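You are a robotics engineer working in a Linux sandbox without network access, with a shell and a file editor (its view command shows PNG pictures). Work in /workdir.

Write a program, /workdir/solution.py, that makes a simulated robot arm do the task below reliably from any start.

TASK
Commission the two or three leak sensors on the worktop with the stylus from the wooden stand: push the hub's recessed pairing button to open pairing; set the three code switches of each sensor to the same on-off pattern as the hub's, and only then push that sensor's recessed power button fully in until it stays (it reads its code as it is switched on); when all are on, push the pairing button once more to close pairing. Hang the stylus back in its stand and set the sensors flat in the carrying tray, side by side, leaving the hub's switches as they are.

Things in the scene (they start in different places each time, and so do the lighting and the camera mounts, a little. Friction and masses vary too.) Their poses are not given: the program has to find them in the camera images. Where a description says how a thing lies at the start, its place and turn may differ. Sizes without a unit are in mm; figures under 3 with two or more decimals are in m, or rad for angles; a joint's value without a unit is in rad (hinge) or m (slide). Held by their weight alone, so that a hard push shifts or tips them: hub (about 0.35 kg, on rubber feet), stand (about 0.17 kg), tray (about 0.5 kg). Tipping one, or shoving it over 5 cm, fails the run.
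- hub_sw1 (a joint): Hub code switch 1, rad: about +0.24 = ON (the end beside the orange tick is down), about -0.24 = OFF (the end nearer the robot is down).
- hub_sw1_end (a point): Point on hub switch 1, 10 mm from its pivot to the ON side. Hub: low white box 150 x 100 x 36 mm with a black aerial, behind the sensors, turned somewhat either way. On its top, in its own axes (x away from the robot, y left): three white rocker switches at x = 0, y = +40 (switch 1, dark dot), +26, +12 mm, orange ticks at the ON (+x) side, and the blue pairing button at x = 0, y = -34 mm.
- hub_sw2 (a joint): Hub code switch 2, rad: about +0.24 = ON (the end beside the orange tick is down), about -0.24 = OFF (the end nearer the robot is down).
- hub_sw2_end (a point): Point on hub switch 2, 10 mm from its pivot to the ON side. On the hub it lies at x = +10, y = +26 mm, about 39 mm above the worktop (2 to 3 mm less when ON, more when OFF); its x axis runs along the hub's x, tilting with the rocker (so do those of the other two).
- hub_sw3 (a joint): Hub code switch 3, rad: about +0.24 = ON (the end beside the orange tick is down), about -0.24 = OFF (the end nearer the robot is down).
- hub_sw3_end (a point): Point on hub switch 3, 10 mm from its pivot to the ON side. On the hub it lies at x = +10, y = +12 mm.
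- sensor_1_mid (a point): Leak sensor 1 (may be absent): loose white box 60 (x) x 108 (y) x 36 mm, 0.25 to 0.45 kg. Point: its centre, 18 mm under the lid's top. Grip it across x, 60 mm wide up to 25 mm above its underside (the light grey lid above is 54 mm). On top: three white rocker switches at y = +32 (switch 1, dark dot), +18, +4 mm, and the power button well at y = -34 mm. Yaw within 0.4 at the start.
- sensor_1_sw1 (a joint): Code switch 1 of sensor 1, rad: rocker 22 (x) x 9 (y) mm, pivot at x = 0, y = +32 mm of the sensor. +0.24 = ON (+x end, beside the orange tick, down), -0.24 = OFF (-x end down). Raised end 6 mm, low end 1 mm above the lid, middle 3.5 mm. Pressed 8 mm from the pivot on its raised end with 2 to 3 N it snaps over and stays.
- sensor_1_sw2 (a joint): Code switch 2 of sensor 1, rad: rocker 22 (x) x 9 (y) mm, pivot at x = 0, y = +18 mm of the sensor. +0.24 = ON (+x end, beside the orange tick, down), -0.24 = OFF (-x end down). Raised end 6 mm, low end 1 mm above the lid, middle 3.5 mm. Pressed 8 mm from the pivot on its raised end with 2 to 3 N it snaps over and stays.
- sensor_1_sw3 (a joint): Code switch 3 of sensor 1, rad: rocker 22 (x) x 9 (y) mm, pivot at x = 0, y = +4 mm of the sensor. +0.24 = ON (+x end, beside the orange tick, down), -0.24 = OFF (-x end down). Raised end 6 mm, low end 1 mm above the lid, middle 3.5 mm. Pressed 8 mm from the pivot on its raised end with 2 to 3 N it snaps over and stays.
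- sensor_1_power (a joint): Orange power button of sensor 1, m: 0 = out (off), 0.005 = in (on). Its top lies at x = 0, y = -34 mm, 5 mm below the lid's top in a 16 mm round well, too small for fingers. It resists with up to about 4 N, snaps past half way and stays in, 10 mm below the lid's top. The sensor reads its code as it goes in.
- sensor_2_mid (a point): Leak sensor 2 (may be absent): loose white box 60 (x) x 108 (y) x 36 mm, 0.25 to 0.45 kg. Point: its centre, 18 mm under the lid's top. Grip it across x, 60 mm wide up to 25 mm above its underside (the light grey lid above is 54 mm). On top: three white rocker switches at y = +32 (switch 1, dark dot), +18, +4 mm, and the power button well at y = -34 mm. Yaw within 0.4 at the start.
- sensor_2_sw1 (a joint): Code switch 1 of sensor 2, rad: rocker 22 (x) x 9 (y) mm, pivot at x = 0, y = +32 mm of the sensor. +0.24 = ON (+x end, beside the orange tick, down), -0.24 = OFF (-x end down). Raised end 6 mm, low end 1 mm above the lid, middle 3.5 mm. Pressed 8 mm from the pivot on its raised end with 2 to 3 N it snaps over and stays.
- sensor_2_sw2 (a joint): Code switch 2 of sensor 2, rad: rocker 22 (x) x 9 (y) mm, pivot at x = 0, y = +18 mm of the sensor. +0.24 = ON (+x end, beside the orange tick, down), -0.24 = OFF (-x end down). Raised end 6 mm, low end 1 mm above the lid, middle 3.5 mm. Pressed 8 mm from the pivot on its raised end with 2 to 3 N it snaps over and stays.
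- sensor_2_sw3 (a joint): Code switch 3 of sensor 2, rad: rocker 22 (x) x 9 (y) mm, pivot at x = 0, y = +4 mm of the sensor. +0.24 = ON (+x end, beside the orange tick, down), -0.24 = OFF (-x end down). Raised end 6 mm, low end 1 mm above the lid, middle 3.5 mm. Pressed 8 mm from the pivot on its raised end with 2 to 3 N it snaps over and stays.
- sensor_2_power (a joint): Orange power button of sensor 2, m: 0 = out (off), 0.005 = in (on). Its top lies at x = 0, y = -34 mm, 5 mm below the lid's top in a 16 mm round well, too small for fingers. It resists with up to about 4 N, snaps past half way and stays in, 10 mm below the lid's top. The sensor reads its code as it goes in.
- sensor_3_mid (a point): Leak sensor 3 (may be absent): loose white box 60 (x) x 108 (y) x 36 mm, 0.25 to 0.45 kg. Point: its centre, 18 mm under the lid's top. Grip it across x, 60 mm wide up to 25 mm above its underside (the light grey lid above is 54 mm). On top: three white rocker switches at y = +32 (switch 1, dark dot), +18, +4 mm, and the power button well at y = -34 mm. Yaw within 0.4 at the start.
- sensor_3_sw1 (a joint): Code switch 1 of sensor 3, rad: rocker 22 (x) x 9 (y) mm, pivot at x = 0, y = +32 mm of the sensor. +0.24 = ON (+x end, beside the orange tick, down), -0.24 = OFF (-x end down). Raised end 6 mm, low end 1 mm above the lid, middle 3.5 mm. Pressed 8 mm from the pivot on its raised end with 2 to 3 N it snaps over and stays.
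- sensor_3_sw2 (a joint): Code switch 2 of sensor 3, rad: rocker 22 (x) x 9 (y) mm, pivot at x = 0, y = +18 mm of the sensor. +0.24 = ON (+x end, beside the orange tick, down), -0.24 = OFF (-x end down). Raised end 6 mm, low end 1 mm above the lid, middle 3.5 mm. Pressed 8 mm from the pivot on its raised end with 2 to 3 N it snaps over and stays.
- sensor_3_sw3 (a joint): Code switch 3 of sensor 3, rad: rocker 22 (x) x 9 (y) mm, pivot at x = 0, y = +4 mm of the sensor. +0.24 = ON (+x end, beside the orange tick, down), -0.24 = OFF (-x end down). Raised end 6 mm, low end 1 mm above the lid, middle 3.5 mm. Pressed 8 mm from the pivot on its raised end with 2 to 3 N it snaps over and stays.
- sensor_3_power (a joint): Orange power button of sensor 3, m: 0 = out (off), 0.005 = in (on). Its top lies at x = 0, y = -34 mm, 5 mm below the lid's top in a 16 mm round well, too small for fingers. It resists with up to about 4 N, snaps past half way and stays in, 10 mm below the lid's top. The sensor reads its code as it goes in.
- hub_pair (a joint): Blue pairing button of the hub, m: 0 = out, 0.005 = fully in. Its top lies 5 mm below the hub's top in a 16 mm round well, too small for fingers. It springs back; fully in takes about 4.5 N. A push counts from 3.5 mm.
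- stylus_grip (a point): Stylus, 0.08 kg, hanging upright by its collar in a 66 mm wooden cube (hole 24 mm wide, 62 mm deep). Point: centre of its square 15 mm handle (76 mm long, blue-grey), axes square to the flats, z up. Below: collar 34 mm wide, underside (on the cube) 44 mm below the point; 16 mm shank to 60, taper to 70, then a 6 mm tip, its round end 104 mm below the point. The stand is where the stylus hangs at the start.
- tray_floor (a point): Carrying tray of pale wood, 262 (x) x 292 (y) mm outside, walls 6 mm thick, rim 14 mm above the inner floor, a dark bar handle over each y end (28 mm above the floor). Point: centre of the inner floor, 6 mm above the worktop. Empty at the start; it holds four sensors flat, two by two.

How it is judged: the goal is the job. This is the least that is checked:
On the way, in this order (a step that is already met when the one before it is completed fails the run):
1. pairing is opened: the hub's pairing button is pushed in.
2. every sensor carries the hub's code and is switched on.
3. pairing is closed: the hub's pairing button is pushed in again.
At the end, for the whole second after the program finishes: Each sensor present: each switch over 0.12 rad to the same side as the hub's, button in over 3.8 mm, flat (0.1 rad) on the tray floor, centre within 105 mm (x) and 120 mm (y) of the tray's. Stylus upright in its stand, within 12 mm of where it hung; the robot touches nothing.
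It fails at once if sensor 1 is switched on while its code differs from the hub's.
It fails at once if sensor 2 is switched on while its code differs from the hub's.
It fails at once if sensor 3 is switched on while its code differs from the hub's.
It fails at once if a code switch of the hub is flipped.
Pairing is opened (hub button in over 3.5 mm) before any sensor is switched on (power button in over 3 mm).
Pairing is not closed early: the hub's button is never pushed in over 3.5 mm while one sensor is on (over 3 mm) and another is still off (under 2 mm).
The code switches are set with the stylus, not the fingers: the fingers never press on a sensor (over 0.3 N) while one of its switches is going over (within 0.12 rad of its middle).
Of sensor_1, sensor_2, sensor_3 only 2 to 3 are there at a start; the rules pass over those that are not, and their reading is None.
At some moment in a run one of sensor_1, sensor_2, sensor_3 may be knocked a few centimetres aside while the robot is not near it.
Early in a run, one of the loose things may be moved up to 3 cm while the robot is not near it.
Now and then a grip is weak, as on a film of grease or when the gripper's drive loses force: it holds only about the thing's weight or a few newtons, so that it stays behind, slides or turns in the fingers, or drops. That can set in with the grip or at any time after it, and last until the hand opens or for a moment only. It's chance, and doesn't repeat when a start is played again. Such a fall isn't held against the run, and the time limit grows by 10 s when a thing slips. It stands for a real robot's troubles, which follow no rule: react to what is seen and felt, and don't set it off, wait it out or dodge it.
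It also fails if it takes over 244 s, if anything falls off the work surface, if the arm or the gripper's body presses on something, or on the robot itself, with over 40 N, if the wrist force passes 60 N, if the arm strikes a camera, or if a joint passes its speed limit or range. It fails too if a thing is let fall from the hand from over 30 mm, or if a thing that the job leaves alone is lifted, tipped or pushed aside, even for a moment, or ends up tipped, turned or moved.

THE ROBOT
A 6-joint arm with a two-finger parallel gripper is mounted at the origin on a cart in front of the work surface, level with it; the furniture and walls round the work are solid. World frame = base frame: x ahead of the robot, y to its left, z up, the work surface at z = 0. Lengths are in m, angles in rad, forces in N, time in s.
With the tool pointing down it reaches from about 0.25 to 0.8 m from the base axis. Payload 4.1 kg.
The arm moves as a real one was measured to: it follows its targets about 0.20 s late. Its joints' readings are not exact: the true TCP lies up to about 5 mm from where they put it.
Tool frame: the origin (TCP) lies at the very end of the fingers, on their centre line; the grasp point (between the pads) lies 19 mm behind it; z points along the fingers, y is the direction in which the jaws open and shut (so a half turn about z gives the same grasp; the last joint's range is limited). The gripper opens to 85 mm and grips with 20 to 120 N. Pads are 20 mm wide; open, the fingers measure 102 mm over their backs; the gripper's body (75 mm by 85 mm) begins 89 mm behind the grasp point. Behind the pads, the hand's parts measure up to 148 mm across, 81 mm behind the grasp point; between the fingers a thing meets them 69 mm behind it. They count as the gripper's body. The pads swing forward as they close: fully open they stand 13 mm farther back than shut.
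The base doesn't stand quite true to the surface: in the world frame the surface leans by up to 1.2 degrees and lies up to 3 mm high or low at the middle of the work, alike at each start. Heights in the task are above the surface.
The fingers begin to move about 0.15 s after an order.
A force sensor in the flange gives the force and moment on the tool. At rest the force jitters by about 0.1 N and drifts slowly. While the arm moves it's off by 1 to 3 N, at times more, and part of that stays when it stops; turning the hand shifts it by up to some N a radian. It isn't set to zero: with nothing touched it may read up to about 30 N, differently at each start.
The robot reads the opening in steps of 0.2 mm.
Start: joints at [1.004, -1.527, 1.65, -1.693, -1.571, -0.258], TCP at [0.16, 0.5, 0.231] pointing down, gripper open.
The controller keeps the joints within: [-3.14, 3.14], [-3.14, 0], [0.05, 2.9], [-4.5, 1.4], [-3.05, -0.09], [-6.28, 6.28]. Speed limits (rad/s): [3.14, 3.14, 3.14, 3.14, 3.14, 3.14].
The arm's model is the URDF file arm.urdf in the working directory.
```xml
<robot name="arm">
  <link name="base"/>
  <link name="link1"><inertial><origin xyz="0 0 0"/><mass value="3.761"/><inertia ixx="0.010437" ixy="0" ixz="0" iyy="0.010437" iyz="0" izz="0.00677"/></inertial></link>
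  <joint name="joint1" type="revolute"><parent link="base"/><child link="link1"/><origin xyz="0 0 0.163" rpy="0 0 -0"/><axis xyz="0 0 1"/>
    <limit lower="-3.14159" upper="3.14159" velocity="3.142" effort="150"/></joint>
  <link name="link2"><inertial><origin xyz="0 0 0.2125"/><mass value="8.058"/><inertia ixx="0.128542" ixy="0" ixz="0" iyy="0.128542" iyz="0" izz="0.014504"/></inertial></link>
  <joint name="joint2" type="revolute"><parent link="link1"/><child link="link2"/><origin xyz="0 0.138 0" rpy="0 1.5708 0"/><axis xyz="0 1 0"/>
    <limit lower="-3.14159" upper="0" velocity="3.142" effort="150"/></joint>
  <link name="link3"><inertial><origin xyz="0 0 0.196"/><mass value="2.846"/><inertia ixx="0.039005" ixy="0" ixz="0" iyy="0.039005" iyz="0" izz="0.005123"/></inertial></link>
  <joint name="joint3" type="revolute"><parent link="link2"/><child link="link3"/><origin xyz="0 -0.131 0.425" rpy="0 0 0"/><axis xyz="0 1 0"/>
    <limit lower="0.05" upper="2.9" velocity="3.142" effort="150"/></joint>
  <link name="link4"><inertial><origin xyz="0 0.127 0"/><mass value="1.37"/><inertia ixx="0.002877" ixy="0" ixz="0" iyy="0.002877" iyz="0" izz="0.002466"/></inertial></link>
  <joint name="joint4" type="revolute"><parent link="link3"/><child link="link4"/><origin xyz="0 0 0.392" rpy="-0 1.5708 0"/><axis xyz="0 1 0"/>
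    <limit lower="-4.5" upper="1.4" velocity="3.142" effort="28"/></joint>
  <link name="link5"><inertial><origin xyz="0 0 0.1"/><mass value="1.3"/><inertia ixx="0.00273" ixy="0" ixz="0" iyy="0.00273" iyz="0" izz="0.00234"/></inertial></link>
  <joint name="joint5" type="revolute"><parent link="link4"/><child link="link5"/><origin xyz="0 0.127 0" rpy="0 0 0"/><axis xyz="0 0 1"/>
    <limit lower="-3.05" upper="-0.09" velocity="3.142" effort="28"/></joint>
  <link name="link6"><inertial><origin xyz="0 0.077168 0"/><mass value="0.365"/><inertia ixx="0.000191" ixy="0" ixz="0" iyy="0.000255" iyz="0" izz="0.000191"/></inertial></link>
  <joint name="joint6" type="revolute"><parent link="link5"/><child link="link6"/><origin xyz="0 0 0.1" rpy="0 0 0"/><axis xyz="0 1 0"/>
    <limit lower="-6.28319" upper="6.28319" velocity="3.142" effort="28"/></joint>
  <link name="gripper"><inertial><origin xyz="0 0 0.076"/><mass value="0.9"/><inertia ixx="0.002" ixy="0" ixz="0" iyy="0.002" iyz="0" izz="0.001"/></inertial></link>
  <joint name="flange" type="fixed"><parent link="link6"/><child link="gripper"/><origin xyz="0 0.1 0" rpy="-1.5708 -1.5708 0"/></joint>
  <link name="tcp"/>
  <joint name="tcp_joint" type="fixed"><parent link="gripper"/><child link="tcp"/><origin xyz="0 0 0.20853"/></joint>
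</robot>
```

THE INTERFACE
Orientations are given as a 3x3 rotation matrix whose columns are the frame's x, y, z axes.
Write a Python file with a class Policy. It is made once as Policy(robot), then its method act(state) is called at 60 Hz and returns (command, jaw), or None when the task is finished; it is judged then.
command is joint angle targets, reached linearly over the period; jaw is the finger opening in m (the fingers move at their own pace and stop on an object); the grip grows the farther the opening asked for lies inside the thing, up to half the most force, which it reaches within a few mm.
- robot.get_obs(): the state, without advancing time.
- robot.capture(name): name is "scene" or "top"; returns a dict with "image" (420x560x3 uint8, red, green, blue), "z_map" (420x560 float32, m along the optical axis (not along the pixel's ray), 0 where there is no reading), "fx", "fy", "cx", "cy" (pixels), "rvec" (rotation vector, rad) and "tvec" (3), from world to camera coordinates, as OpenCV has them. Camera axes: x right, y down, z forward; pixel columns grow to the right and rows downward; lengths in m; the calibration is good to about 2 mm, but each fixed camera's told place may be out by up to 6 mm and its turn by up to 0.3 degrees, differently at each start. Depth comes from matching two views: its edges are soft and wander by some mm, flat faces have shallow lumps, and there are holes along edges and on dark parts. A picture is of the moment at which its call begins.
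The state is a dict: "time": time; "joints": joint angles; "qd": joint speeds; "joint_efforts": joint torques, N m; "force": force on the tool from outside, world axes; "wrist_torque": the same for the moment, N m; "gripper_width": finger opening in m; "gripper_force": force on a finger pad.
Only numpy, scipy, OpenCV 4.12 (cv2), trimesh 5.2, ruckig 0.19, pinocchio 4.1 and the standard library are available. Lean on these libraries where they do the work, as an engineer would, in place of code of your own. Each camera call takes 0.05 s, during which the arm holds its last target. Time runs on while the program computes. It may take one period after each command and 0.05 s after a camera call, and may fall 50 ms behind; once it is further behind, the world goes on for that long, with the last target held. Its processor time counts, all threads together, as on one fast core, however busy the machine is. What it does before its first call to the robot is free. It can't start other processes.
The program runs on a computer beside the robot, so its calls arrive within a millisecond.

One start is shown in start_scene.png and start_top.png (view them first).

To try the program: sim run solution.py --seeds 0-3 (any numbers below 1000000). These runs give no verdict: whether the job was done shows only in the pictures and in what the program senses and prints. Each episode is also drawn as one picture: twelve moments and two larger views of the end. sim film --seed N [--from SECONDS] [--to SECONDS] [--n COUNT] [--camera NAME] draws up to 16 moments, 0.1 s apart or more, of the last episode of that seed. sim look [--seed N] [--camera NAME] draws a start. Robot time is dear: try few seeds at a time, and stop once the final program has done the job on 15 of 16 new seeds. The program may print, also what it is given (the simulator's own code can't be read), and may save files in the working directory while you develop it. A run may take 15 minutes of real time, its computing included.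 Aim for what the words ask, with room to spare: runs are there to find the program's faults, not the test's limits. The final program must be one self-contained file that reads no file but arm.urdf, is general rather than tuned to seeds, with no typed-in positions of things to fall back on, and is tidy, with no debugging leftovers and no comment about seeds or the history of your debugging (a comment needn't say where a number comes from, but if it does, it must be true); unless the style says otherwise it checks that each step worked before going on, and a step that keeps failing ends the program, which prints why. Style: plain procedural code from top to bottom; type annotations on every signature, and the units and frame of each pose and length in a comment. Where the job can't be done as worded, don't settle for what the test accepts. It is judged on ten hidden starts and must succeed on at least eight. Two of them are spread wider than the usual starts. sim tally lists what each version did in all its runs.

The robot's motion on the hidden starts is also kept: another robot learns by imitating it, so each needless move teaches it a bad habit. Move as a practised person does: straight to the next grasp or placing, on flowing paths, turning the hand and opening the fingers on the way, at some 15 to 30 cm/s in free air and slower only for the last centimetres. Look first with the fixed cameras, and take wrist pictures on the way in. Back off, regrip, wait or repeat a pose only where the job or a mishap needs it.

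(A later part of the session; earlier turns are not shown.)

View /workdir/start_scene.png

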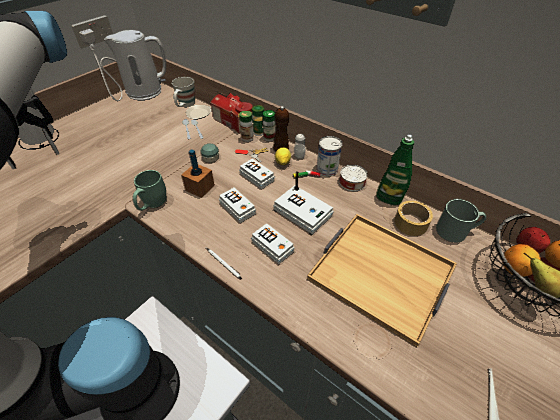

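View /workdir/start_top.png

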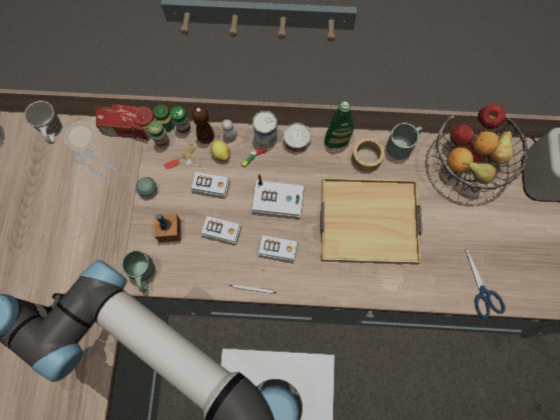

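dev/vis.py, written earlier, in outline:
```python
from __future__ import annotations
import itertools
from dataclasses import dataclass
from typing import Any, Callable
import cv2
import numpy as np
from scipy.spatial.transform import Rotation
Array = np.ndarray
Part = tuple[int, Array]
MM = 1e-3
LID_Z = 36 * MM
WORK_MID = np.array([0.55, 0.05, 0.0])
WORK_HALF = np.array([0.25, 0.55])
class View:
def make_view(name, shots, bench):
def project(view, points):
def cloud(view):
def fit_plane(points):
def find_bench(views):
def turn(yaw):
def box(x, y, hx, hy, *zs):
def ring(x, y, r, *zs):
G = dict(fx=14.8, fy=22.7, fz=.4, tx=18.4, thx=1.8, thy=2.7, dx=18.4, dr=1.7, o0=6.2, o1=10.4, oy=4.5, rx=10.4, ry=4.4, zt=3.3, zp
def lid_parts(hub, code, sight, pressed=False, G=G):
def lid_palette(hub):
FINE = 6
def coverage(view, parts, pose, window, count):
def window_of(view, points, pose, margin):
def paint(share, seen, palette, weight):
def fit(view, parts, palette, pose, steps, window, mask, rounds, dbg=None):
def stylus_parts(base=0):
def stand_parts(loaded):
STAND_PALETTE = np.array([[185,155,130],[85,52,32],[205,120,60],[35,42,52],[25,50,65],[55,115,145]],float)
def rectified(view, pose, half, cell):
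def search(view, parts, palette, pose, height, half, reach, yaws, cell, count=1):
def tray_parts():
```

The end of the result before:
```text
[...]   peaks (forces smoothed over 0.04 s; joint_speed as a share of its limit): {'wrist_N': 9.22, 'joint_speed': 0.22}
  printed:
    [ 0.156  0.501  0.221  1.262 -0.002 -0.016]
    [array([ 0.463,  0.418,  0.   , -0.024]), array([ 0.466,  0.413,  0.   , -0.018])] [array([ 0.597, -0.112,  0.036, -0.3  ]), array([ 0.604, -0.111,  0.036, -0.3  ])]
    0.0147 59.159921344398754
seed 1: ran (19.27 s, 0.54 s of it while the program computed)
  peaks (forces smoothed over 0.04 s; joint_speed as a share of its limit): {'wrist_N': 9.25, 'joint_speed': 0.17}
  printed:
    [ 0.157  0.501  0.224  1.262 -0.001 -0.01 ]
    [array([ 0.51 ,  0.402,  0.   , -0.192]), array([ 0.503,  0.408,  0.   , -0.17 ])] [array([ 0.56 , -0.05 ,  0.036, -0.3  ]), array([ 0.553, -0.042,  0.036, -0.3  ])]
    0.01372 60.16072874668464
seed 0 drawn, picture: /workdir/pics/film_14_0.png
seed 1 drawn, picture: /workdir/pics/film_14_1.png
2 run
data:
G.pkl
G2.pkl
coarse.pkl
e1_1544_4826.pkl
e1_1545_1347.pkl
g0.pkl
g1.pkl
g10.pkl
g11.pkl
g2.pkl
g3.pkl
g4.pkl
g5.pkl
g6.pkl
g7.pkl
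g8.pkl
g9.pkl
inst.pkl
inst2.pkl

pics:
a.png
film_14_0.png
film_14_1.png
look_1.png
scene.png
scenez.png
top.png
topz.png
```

```bash
cd /workdir; cat > dev/t6.py <<'E'
from vis import *
import pickle
np.set_printoptions(precision=2,suppress=True,linewidth=200)
rows=[]
for f in ('e1_1544_4826','e1_1545_1347'):
    log,shots,B,info=pickle.load(open(f'data/{f}.pkl','rb')); L=[]
    for name,p,sc,tp in shots[1:]:
        for n,sh in (('scene',sc),):
            v=make_view(n,[sh],B); u,w=project(v,p[:3]-[0,0,.01]).astype(int)
            L.append(cv2.resize(v.image[w-40:w+36,u-22:u+26,::-1].astype(np.uint8),None,fx=6,fy=6,interpolation=0))
    rows.append(np.hstack(L))
    if f.endswith('6'):
      tops=np.hstack([shots[i][3]['image'][100:350,50:400,::-1] for i in (1,2,4,5)])
      f0=log[0][1]['force']
      for i,(tag,st,c,m,j) in enumerate(log):
        if (tag in('press2','up2','hold','up') and i%2==0) or (tag in('close','press') and i%5==0) or i%15==0: print(tag,round(st['time'],2),c[:3]*1e3,(m-c)[:3]*1e3,st['force']-f0,round(st['gripper_width']*1e3,1),round(st['gripper_force'],1))
cv2.imwrite('pics/a.png',np.vstack(rows)); cv2.imwrite('pics/b.png',tops)
E
python dev/t6.py
```

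View /workdir/pics/a.png

View /workdir/pics/b.png

View /workdir/pics/film_14_0.png

```text
approach 0.0 [156.05 500.63 220.99] [-0.01  0.    0.  ] [0. 0. 0.] 85.5 0.0
approach 0.98 [188.44 491.71 217.74] [-28.65   7.93   2.91] [-1.87  0.24 -0.69] 72.0 0.0
approach 1.23 [253.2  473.87 211.24] [-50.09  14.38   5.03] [-1.02  0.68 -0.35] 50.0 0.0
approach 1.48 [317.98 456.02 204.74] [-52.2   15.24   5.33] [-0.72  0.75  0.56] 50.0 0.0
approach 1.73 [382.75 438.18 198.24] [-52.37  15.33   5.43] [-0.31  1.2  -0.13] 50.0 0.0
approach 1.98 [446.67 420.57 191.17] [-51.59  15.09   6.06] [-1.57 -0.14  0.01] 50.0 0.0
approach 2.23 [464.89 415.55 165.9 ] [-14.43   4.51  18.88] [-0.77  0.44  0.77] 50.0 0.0
approach 2.48 [464.89 415.55 165.  ] [-1.35  0.31  2.41] [-1.68  0.02 -0.18] 50.0 0.0
approach 2.73 [464.89 415.55 165.  ] [-0.11  0.04  0.2 ] [-1.51  0.31  0.  ] 50.0 0.0
approach 3.08 [464.89 415.55 151.97] [ 0.08  0.05 11.87] [-0.98  0.56  0.83] 50.0 0.0
approach 3.33 [464.89 415.55 122.  ] [ 0.14  0.09 23.07] [-1.15 -0.2   0.04] 50.0 0.0
approach 3.58 [464.89 415.55  92.07] [ 0.17  0.08 24.1 ] [-1.44  0.02  0.32] 50.0 0.0
approach 3.83 [464.89 415.55  80.  ] [ 0.01 -0.    8.88] [-1.01 -0.13  0.13] 50.0 0.0
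approach 4.08 [464.89 415.55  80.  ] [-0.04  0.01  0.78] [-1.53  0.22  0.3 ] 50.0 0.0
close 4.25 [464.89 415.55  80.  ] [-0.   -0.03  0.15] [-1.35  0.44  0.47] 50.0 0.0
close 4.43 [464.89 415.55  80.  ] [-0.01 -0.01  0.02] [-1.47  0.53  0.31] 50.0 0.0
close 4.52 [464.89 415.55  80.  ] [-0.02  0.02  0.04] [-1.47  0.41  0.12] 48.5 0.0
close 4.6 [464.89 415.55  80.  ] [0.01 0.02 0.04] [-1.3   0.52  0.21] 36.5 0.0
close 4.68 [464.89 415.55  80.  ] [-0.03  0.03 -0.  ] [-1.59  0.29  0.5 ] 24.0 0.0
close 4.77 [464.89 415.55  80.  ] [0.09 0.08 0.19] [-1.71  0.42 -0.13] 14.7 59.1
close 4.85 [464.89 415.55  80.  ] [0.09 0.05 0.14] [-1.3   0.25  1.39] 14.7 59.2
close 4.93 [464.89 415.55  80.  ] [0.07 0.04 0.16] [-1.31  0.52  1.44] 14.7 59.2
close 5.02 [464.89 415.55  80.  ] [0.1  0.07 0.2 ] [-1.44  0.36  1.55] 14.7 59.2
close 5.1 [464.89 415.55  80.  ] [0.04 0.1  0.14] [-1.33  0.35  1.4 ] 14.7 59.2
close 5.18 [464.89 415.55  80.  ] [0.09 0.08 0.18] [-1.22  0.54  1.35] 14.7 59.2
close 5.27 [464.89 415.55  80.  ] [0.13 0.05 0.18] [-1.24  0.37  1.51] 14.7 59.2
close 5.35 [464.89 415.55  80.  ] [0.1  0.08 0.17] [-1.22  0.62  1.74] 14.7 59.2
close 5.43 [464.89 415.55  80.  ] [0.07 0.06 0.14] [-1.34  0.53  1.35] 14.7 59.2
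close 5.52 [464.89 415.55  80.  ] [0.08 0.03 0.11] [-1.47  0.32  1.53] 14.7 59.2
lift 5.78 [464.89 415.55  84.17] [ 0.08  0.05 -3.99] [-1.2   0.23  0.2 ] 14.7 59.2
lift 6.03 [464.89 415.55 118.75] [ -0.12  -0.11 -26.42] [-1.24  0.31 -1.69] 14.7 59.1
lift 6.28 [464.89 415.55 156.25] [  0.17   0.07 -30.21] [-2.61  0.05 -1.28] 14.7 59.1
lift 6.53 [464.89 415.55 179.86] [  0.28   0.17 -17.57] [-2.37 -0.68 -0.65] 14.7 59.1
lift 6.78 [464.89 415.55 180.  ] [ 0.07  0.04 -1.89] [-1.78  0.22 -1.24] 14.7 59.1
carry 7.13 [464.94 415.31 180.01] [-0.09  0.24 -0.13] [-1.78  0.4  -1.47] 14.7 59.1
carry 7.38 [474.24 373.86 181.49] [-7.88 34.83 -1.39] [-1.85  2.08 -0.68] 14.7 59.1
carry 7.63 [489.   308.04 183.84] [-11.    51.53  -1.81] [-2.09  0.97 -1.31] 14.7 59.1
carry 7.88 [503.77 242.22 186.19] [-11.15  53.09  -1.84] [-1.44  1.57  0.28] 14.7 59.1
carry 8.13 [518.54 176.4  188.55] [-11.12  53.26  -1.88] [-2.14  0.18 -1.02] 14.7 59.1
carry 8.38 [533.3  110.57 190.9 ] [-11.12  53.38  -1.88] [-2.24  0.17  0.1 ] 14.7 59.1
carry 8.63 [548.07  44.75 193.25] [-11.17  53.5   -1.96] [-1.16 -1.13 -2.07] 14.7 59.1
carry 8.88 [562.84 -21.07 195.6 ] [-11.18  53.58  -1.99] [-1.87  0.66 -1.57] 14.7 59.1
carry 9.13 [577.6  -86.9  197.96] [-11.21  53.65  -1.89] [-1.08  0.14 -0.08] 14.7 59.1
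carry 9.38 [ 589.81 -141.33  193.41] [-8.72 42.6   4.89] [-1.57 -0.22 -0.03] 14.7 59.1
carry 9.63 [ 590.44 -144.12  157.6 ] [-0.98  5.79 26.77] [-0.26 -0.79  0.29] 14.7 59.1
carry 9.88 [ 590.44 -144.12  130.51] [ 0.06  0.37 20.04] [-1.88 -0.33 -0.92] 14.7 59.1
carry 10.13 [ 590.44 -144.12  130.  ] [-0.07  0.07  2.22] [-0.94  0.56 -1.11] 14.7 59.1
carry 10.38 [ 590.44 -144.12  130.  ] [-0.05  0.    0.09] [-1.43  0.1  -0.37] 14.7 59.1
carry 10.73 [ 590.28 -143.98  129.95] [ 0.11 -0.13 -0.02] [-1.35  0.16 -0.6 ] 14.7 59.1
carry 10.98 [ 577.84 -132.69  125.89] [10.16 -9.25  3.19] [-0.46 -0.54 -0.66] 14.7 59.1
carry 11.23 [ 566.02 -121.98  122.03] [ 8.43 -7.64  2.72] [-1.61  0.74 -0.76] 14.7 59.1
carry 11.48 [ 565.92 -121.88  122.  ] [ 0.94 -0.8   0.3 ] [-1.24  0.09 -1.39] 14.7 59.1
carry 11.73 [ 565.92 -121.88  122.  ] [ 0.04 -0.04 -0.04] [-0.81 -0.06 -0.81] 14.7 59.1
press 12.08 [ 565.92 -121.88  121.79] [-0.03  0.01  0.14] [-0.99 -0.1  -0.73] 14.7 59.1
press 12.17 [ 565.92 -121.88  121.37] [-0.05  0.01  0.49] [-0.99 -0.06 -0.88] 14.7 59.1
press 12.25 [ 565.92 -121.88  120.96] [-0.05  0.04  0.7 ] [-0.91  0.21 -0.75] 14.7 59.1
press 12.33 [ 565.92 -121.88  120.54] [-0.06  0.02  0.84] [-0.97  0.32 -0.46] 14.7 59.1
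press 12.42 [ 565.92 -121.88  120.12] [-0.04  0.04  0.89] [-1.48  0.31 -0.82] 14.7 59.1
press 12.5 [ 565.92 -121.88  119.71] [-0.04  0.03  0.92] [-1.    0.28 -0.53] 14.7 59.1
press 12.58 [ 565.92 -121.88  119.29] [-0.05 -0.    0.89] [-1.01  0.29 -0.63] 14.7 59.1
press 12.67 [ 565.92 -121.88  118.87] [-0.05  0.04  0.95] [-1.42  0.04 -0.62] 14.7 59.1
press 12.75 [ 565.92 -121.88  118.46] [-0.03  0.01  0.97] [-1.42  0.15 -0.32] 14.7 59.1
press 12.83 [ 565.92 -121.88  118.04] [-0.03  0.02  0.94] [-1.16  0.3  -0.32] 14.7 59.1
press 12.92 [ 565.92 -121.88  117.62] [-0.05  0.    0.95] [-1.19  0.06 -0.58] 14.7 59.1
press 13.0 [ 565.92 -121.88  117.21] [-0.04  0.04  0.95] [-1.02 -0.04 -0.44] 14.7 59.1
press 13.08 [ 565.92 -121.88  116.79] [-0.02  0.01  0.96] [-0.86  0.19 -0.18] 14.7 59.1
press 13.17 [ 565.92 -121.88  116.37] [-0.05  0.03  0.93] [-1.23  0.3  -0.16] 14.7 59.1
press 13.25 [ 565.92 -121.88  115.96] [-0.04  0.01  0.96] [-1.22  0.12 -0.33] 14.7 59.1
press 13.33 [ 565.92 -121.88  115.54] [-0.03 -0.02  0.94] [-1.44  0.03 -0.48] 14.7 59.1
press 13.42 [ 565.92 -121.88  115.12] [-0.03  0.02  0.95] [-1.5   0.26 -0.3 ] 14.7 59.1
press 13.5 [ 565.92 -121.88  114.71] [-0.04 -0.    0.95] [-1.64  0.26 -0.38] 14.7 59.1
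press 13.58 [ 565.92 -121.88  114.29] [-0.06  0.    0.9 ] [-1.55  0.25 -0.31] 14.7 59.1
press 13.67 [ 565.92 -121.88  113.87] [-0.04  0.01  0.95] [-1.38  0.12 -0.45] 14.7 59.1
press 13.75 [ 565.92 -121.88  113.46] [-0.06  0.04  0.92] [-1.57  0.14 -0.35] 14.7 59.1
press 13.83 [ 565.92 -121.88  113.04] [-0.05  0.04  0.95] [-1.69 -0.02 -0.45] 14.7 59.1
press 13.92 [ 565.92 -121.88  112.62] [-0.05  0.02  0.92] [-1.73  0.12 -0.37] 14.7 59.1
press 14.0 [ 565.92 -121.88  112.21] [-0.07  0.02  0.92] [-1.54  0.46 -0.11] 14.7 59.1
press 14.08 [ 565.92 -121.88  111.79] [-0.06  0.01  0.96] [-1.62  0.39 -0.05] 14.7 59.1
press 14.17 [ 565.92 -121.88  111.37] [-0.04  0.03  0.94] [-1.58  0.55 -0.14] 14.7 59.1
press 14.25 [ 565.92 -121.88  110.96] [-0.06  0.03  0.93] [-1.58  0.26 -0.2 ] 14.7 59.1
press 14.33 [ 565.92 -121.88  110.54] [-0.03  0.03  0.98] [-1.54  0.28 -0.24] 14.7 59.1
press 14.42 [ 565.92 -121.88  110.12] [-0.03  0.02  0.96] [-1.41  0.35 -0.21] 14.7 59.1
press 14.5 [ 565.92 -121.88  109.71] [-0.06  0.02  0.9 ] [-1.47  0.36 -0.23] 14.7 59.1
press 14.58 [ 565.92 -121.88  109.29] [-0.03 -0.03  0.95] [-1.4   0.27 -0.63] 14.7 59.1
press 14.67 [ 565.92 -121.88  108.87] [-0.06  0.02  0.9 ] [-1.5  -0.01 -0.33] 14.7 59.1
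press 14.75 [ 565.92 -121.88  108.46] [-0.03  0.02  0.93] [-1.61 -0.   -0.44] 14.7 59.1
press 14.83 [ 565.92 -121.88  108.04] [-0.07  0.04  0.91] [-1.75  0.11 -0.38] 14.7 59.1
press 14.92 [ 565.92 -121.88  107.62] [-0.02  0.02  1.01] [-1.64 -0.    1.29] 14.7 59.2
hold 14.97 [ 565.92 -121.88  107.46] [ 0.01 -0.04  1.02] [-2.13  0.34  2.88] 14.7 59.4
hold 15.0 [ 565.92 -121.88  107.46] [ 0.06 -0.01  0.91] [-2.36  0.45  3.54] 14.7 59.6
hold 15.03 [ 565.92 -121.88  107.46] [ 0.07 -0.04  0.8 ] [-2.42  0.55  4.62] 14.7 59.7
hold 15.07 [ 565.92 -121.88  107.46] [ 0.08 -0.03  0.7 ] [-2.72  0.88  5.35] 14.7 59.7
hold 15.08 [ 565.92 -121.88  107.46] [ 0.08 -0.04  0.65] [-2.9   1.08  5.73] 14.7 59.8
hold 15.1 [ 565.92 -121.88  107.46] [ 0.1  -0.04  0.66] [-2.68  1.07  6.05] 14.7 59.8
hold 15.13 [ 565.92 -121.88  107.46] [ 0.14 -0.01  0.63] [-2.99  1.01  6.41] 14.7 59.8
hold 15.17 [ 565.92 -121.88  107.46] [ 0.15 -0.08  0.61] [-3.2   1.02  6.7 ] 14.7 59.8
hold 15.2 [ 565.92 -121.88  107.46] [ 0.15 -0.05  0.56] [-3.22  0.8   6.85] 14.7 59.9
hold 15.23 [ 565.92 -121.88  107.46] [ 0.16 -0.04  0.56] [-3.01  0.69  6.97] 14.7 59.9
hold 15.27 [ 565.92 -121.88  107.46] [ 0.16 -0.06  0.57] [-3.08  0.91  7.15] 14.7 59.9
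hold 15.3 [ 565.92 -121.88  107.46] [ 0.16 -0.02  0.5 ] [-3.09  0.97  7.13] 14.7 59.9
hold 15.33 [ 565.92 -121.88  107.46] [ 0.16 -0.01  0.52] [-3.13  1.08  7.24] 14.7 59.9
hold 15.37 [ 565.92 -121.88  107.46] [ 0.17 -0.07  0.52] [-3.31  1.13  7.13] 14.7 59.9
hold 15.4 [ 565.92 -121.88  107.46] [ 0.17 -0.02  0.5 ] [-3.24  1.03  7.31] 14.7 59.9
hold 15.43 [ 565.92 -121.88  107.46] [ 0.14 -0.03  0.49] [-3.26  1.08  7.31] 14.7 59.9
hold 15.47 [ 565.92 -121.88  107.46] [ 0.17 -0.03  0.48] [-3.16  0.94  7.29] 14.7 59.9
hold 15.5 [ 565.92 -121.88  107.46] [ 0.17 -0.03  0.49] [-3.09  0.86  7.24] 14.7 59.9
hold 15.53 [ 565.92 -121.88  107.46] [ 0.16 -0.03  0.51] [-3.26  1.    7.33] 14.7 59.9
hold 15.57 [ 565.92 -121.88  107.46] [ 0.14 -0.06  0.5 ] [-3.16  1.06  7.33] 14.7 59.9
hold 15.58 [ 565.92 -121.88  107.46] [ 0.16 -0.06  0.51] [-3.2   1.02  7.3 ] 14.7 59.9
hold 15.6 [ 565.92 -121.88  107.46] [ 0.16 -0.07  0.49] [-3.29  0.72  7.49] 14.7 59.9
hold 15.63 [ 565.92 -121.88  107.46] [ 0.14 -0.03  0.48] [-3.13  1.03  7.27] 14.7 59.9
hold 15.67 [ 565.92 -121.88  107.46] [ 0.14 -0.01  0.48] [-3.29  0.98  7.28] 14.7 59.9
hold 15.7 [ 565.92 -121.88  107.46] [ 0.17 -0.01  0.49] [-3.34  0.99  7.43] 14.7 59.9
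hold 15.73 [ 565.92 -121.88  107.46] [ 0.17 -0.02  0.52] [-3.27  1.06  7.37] 14.7 59.9
up 15.77 [ 565.92 -121.88  107.47] [ 0.17 -0.03  0.52] [-3.22  0.87  7.53] 14.7 59.9
up 15.9 [ 565.92 -121.88  107.73] [ 0.14 -0.04  0.22] [-3.13  0.95  7.31] 14.7 59.9
up 15.93 [ 565.92 -121.88  108.56] [ 0.16 -0.04 -0.58] [-3.01  1.06  7.46] 14.7 59.9
up 15.97 [ 565.92 -121.88  109.97] [ 0.17 -0.03 -2.01] [-3.02  1.03  6.91] 14.7 59.9
up 16.0 [ 565.92 -121.88  111.62] [ 0.14 -0.01 -3.56] [-2.65  0.85  5.72] 14.7 59.9
up 16.03 [ 565.92 -121.88  113.25] [ 0.07  0.   -5.04] [-2.    0.5   3.01] 14.7 59.5
up 16.07 [ 565.92 -121.88  114.55] [-0.    0.02 -6.01] [-1.38 -0.04 -0.19] 14.7 59.2
up 16.1 [ 565.92 -121.88  115.26] [-0.07  0.01 -6.11] [-1.12  0.19 -0.95] 14.7 59.1
up 16.13 [ 565.92 -121.88  115.45] [-0.11  0.06 -5.49] [-1.47  0.15 -1.25] 14.7 59.1
up 16.17 [ 565.92 -121.88  115.46] [-0.08  0.05 -4.48] [-1.53 -0.06 -1.01] 14.7 59.1
up 16.18 [ 565.92 -121.88  115.46] [-0.06  0.02 -4.01] [-1.46 -0.09 -0.83] 14.7 59.1
up 16.2 [ 565.92 -121.88  115.46] [-0.04  0.03 -3.48] [-1.38 -0.2  -1.33] 14.7 59.1
up 16.23 [ 565.92 -121.88  115.46] [-0.    0.02 -2.63] [-1.39  0.15 -1.11] 14.7 59.1
up 16.27 [ 565.92 -121.88  115.46] [-0.01  0.01 -1.96] [-1.37 -0.22 -0.77] 14.7 59.1
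up 16.3 [ 565.92 -121.88  115.46] [ 0.01  0.02 -1.48] [-1.36 -0.14 -1.12] 14.7 59.1
up 16.33 [ 565.92 -121.88  115.46] [-0.01 -0.02 -1.09] [-1.6   0.14 -0.87] 14.7 59.1
up 16.37 [ 565.92 -121.88  115.46] [ 0.    0.04 -0.81] [-1.67 -0.17 -0.91] 14.7 59.1
up 16.4 [ 565.92 -121.88  115.46] [-0.03 -0.01 -0.61] [-2.   -0.03 -1.05] 14.7 59.1
up 16.43 [ 565.92 -121.88  115.46] [-0.02  0.   -0.42] [-1.87 -0.23 -1.02] 14.7 59.1
up 16.47 [ 565.92 -121.88  115.46] [-0.03  0.06 -0.33] [-1.78  0.13 -1.14] 14.7 59.1
up 16.5 [ 565.92 -121.88  115.46] [-0.03  0.02 -0.26] [-1.47  0.27 -1.28] 14.7 59.1
up 16.53 [ 565.92 -121.88  115.46] [-0.    0.01 -0.21] [-1.69  0.21 -1.06] 14.7 59.1
press2 16.57 [ 565.92 -121.88  115.44] [-0.04  0.03 -0.19] [-1.38  0.38 -1.18] 14.7 59.1
press2 16.6 [ 565.92 -121.88  115.26] [-0.04  0.03  0.07] [-1.46  0.13 -1.08] 14.7 59.1
press2 16.63 [ 565.92 -121.88  114.83] [-0.06  0.02  0.5 ] [-1.52  0.12 -1.21] 14.7 59.1
press2 16.67 [ 565.92 -121.88  114.33] [-0.03  0.02  1.02] [-1.48  0.28 -1.14] 14.7 59.1
press2 16.68 [ 565.92 -121.88  114.08] [-0.    0.01  1.25] [-1.65  0.34 -1.33] 14.7 59.1
press2 16.7 [ 565.92 -121.88  113.83] [-0.02  0.01  1.48] [-1.55  0.3  -1.18] 14.7 59.1
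press2 16.73 [ 565.92 -121.88  113.33] [-0.02  0.02  1.84] [-1.46  0.52 -0.95] 14.7 59.1
press2 16.77 [ 565.92 -121.88  112.83] [-0.01 -0.01  2.15] [-1.67  0.16 -1.13] 14.7 59.1
press2 16.8 [ 565.92 -121.88  112.33] [-0.03  0.01  2.37] [-1.29  0.32 -0.98] 14.7 59.1
press2 16.83 [ 565.92 -121.88  111.83] [-0.02  0.01  2.53] [-1.38  0.37 -1.09] 14.7 59.1
press2 16.87 [ 565.92 -121.88  111.33] [-0.03  0.05  2.66] [-1.2   0.19 -0.92] 14.7 59.1
press2 16.9 [ 565.92 -121.88  110.83] [-0.02 -0.01  2.76] [-0.88  0.24 -0.75] 14.7 59.1
press2 16.93 [ 565.92 -121.88  110.33] [-0.02 -0.01  2.82] [-0.96 -0.21 -0.82] 14.7 59.1
press2 16.97 [ 565.92 -121.88  109.83] [-0.05  0.02  2.82] [-1.58 -0.28 -0.85] 14.7 59.1
press2 17.0 [ 565.92 -121.88  109.33] [-0.04  0.03  2.87] [-1.36 -0.14 -0.6 ] 14.7 59.1
press2 17.03 [ 565.92 -121.88  108.83] [-0.02  0.03  2.93] [-1.47 -0.06 -0.09] 14.7 59.1
press2 17.07 [ 565.92 -121.88  108.33] [-0.01  0.02  2.94] [-1.32 -0.22 -0.48] 14.7 59.1
press2 17.1 [ 565.92 -121.88  107.83] [-0.04  0.03  2.93] [-1.05  0.36 -0.12] 14.7 59.1
press2 17.13 [ 565.92 -121.88  107.33] [-0.06  0.01  2.92] [-1.4   0.29  0.1 ] 14.7 59.1
press2 17.17 [ 565.92 -121.88  106.83] [-0.06  0.03  2.91] [-1.49  0.23 -0.1 ] 14.7 59.1
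press2 17.18 [ 565.92 -121.88  106.58] [-0.06  0.01  2.93] [-1.64  0.29 -0.46] 14.7 59.1
press2 17.2 [ 565.92 -121.88  106.33] [-0.01  0.03  2.97] [-1.25 -0.09 -0.54] 14.7 59.1
press2 17.23 [ 565.92 -121.88  105.83] [-0.03  0.02  2.97] [-1.47 -0.12  0.71] 14.7 59.2
up2 17.27 [ 565.92 -121.88  106.21] [ 0.02 -0.04  2.17] [-2.25  0.4   4.27] 14.7 59.6
up2 17.3 [ 565.92 -121.88  107.91] [ 0.09 -0.06  0.18] [-3.28  0.91  7.79] 14.7 60.0
up2 17.33 [ 565.92 -121.88  110.5 ] [ 0.16 -0.07 -2.68] [-3.63  1.39 10.23] 14.7 60.2
up2 17.37 [ 565.92 -121.88  113.17] [ 0.22 -0.08 -5.38] [-3.66  1.32  9.64] 14.7 60.1
up2 17.4 [ 565.92 -121.88  115.83] [ 0.11 -0.   -7.92] [-2.86  0.82  4.83] 14.7 59.6
up2 17.43 [ 565.92 -121.88  118.5 ] [ -0.01   0.   -10.12] [-1.72 -0.2  -1.42] 14.7 59.1
up2 17.47 [ 565.92 -121.88  121.17] [ -0.11   0.07 -11.9 ] [-1.34 -0.32 -1.8 ] 14.7 59.1
up2 17.5 [ 565.92 -121.88  123.83] [ -0.13   0.06 -13.17] [-1.59  0.07 -1.72] 14.7 59.1
up2 17.53 [ 565.92 -121.88  126.19] [ -0.11   0.07 -13.78] [-1.28  0.48 -2.86] 14.7 59.1
up2 17.57 [ 565.92 -121.88  127.32] [ -0.08   0.07 -12.89] [-1.7   1.43 -2.79] 14.7 59.1
up2 17.6 [ 565.92 -121.88  127.46] [ -0.06   0.04 -10.81] [-1.63  0.57 -2.44] 14.7 59.1
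up2 17.63 [ 565.92 -121.88  127.46] [-0.04  0.03 -8.61] [-1.4   0.99 -1.84] 14.7 59.1
up2 17.67 [ 565.92 -121.88  127.46] [ 0.05 -0.   -6.56] [-2.08  0.44 -1.01] 14.7 59.1
up2 17.68 [ 565.92 -121.88  127.46] [ 0.07 -0.   -5.68] [-2.24  0.66 -0.91] 14.7 59.1
up2 17.7 [ 565.92 -121.88  127.46] [ 0.08 -0.03 -4.9 ] [-2.12  0.32 -0.91] 14.7 59.1
up2 17.73 [ 565.92 -121.88  127.46] [ 0.08 -0.01 -3.61] [-1.81  0.64 -1.15] 14.7 59.1
up2 17.77 [ 565.92 -121.88  127.46] [ 0.09 -0.02 -2.63] [-1.9   0.42 -1.26] 14.7 59.1
up2 17.8 [ 565.92 -121.88  127.46] [ 0.07 -0.01 -1.88] [-1.46  0.55 -0.76] 14.7 59.1
up2 17.83 [ 565.92 -121.88  127.46] [ 0.04  0.03 -1.43] [-1.57  0.67 -1.15] 14.7 59.1
up2 17.87 [ 565.92 -121.88  127.46] [ 0.02 -0.01 -0.99] [-1.43  0.54 -1.2 ] 14.7 59.1
up2 17.9 [ 565.92 -121.88  127.46] [ 0.02 -0.02 -0.76] [-1.46  0.69 -1.35] 14.7 59.1
up2 17.93 [ 565.92 -121.88  127.46] [-0.    0.02 -0.57] [-1.41  0.57 -1.08] 14.7 59.1
up2 17.97 [ 565.92 -121.88  127.46] [-0.03  0.01 -0.41] [-1.47  0.4  -1.19] 14.7 59.1
up2 18.0 [ 565.92 -121.88  127.46] [-0.05  0.   -0.35] [-1.38  0.57 -1.17] 14.7 59.1
up2 18.03 [ 565.92 -121.88  127.46] [-0.02 -0.   -0.24] [-1.31  0.3  -1.15] 14.7 59.1
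up2 18.07 [ 565.92 -121.88  127.46] [-0.03 -0.   -0.21] [-1.35  0.6  -1.05] 14.7 59.1
up2 18.1 [ 565.92 -121.88  127.46] [-0.05  0.03 -0.19] [-1.26  0.26 -1.3 ] 14.7 59.1
```

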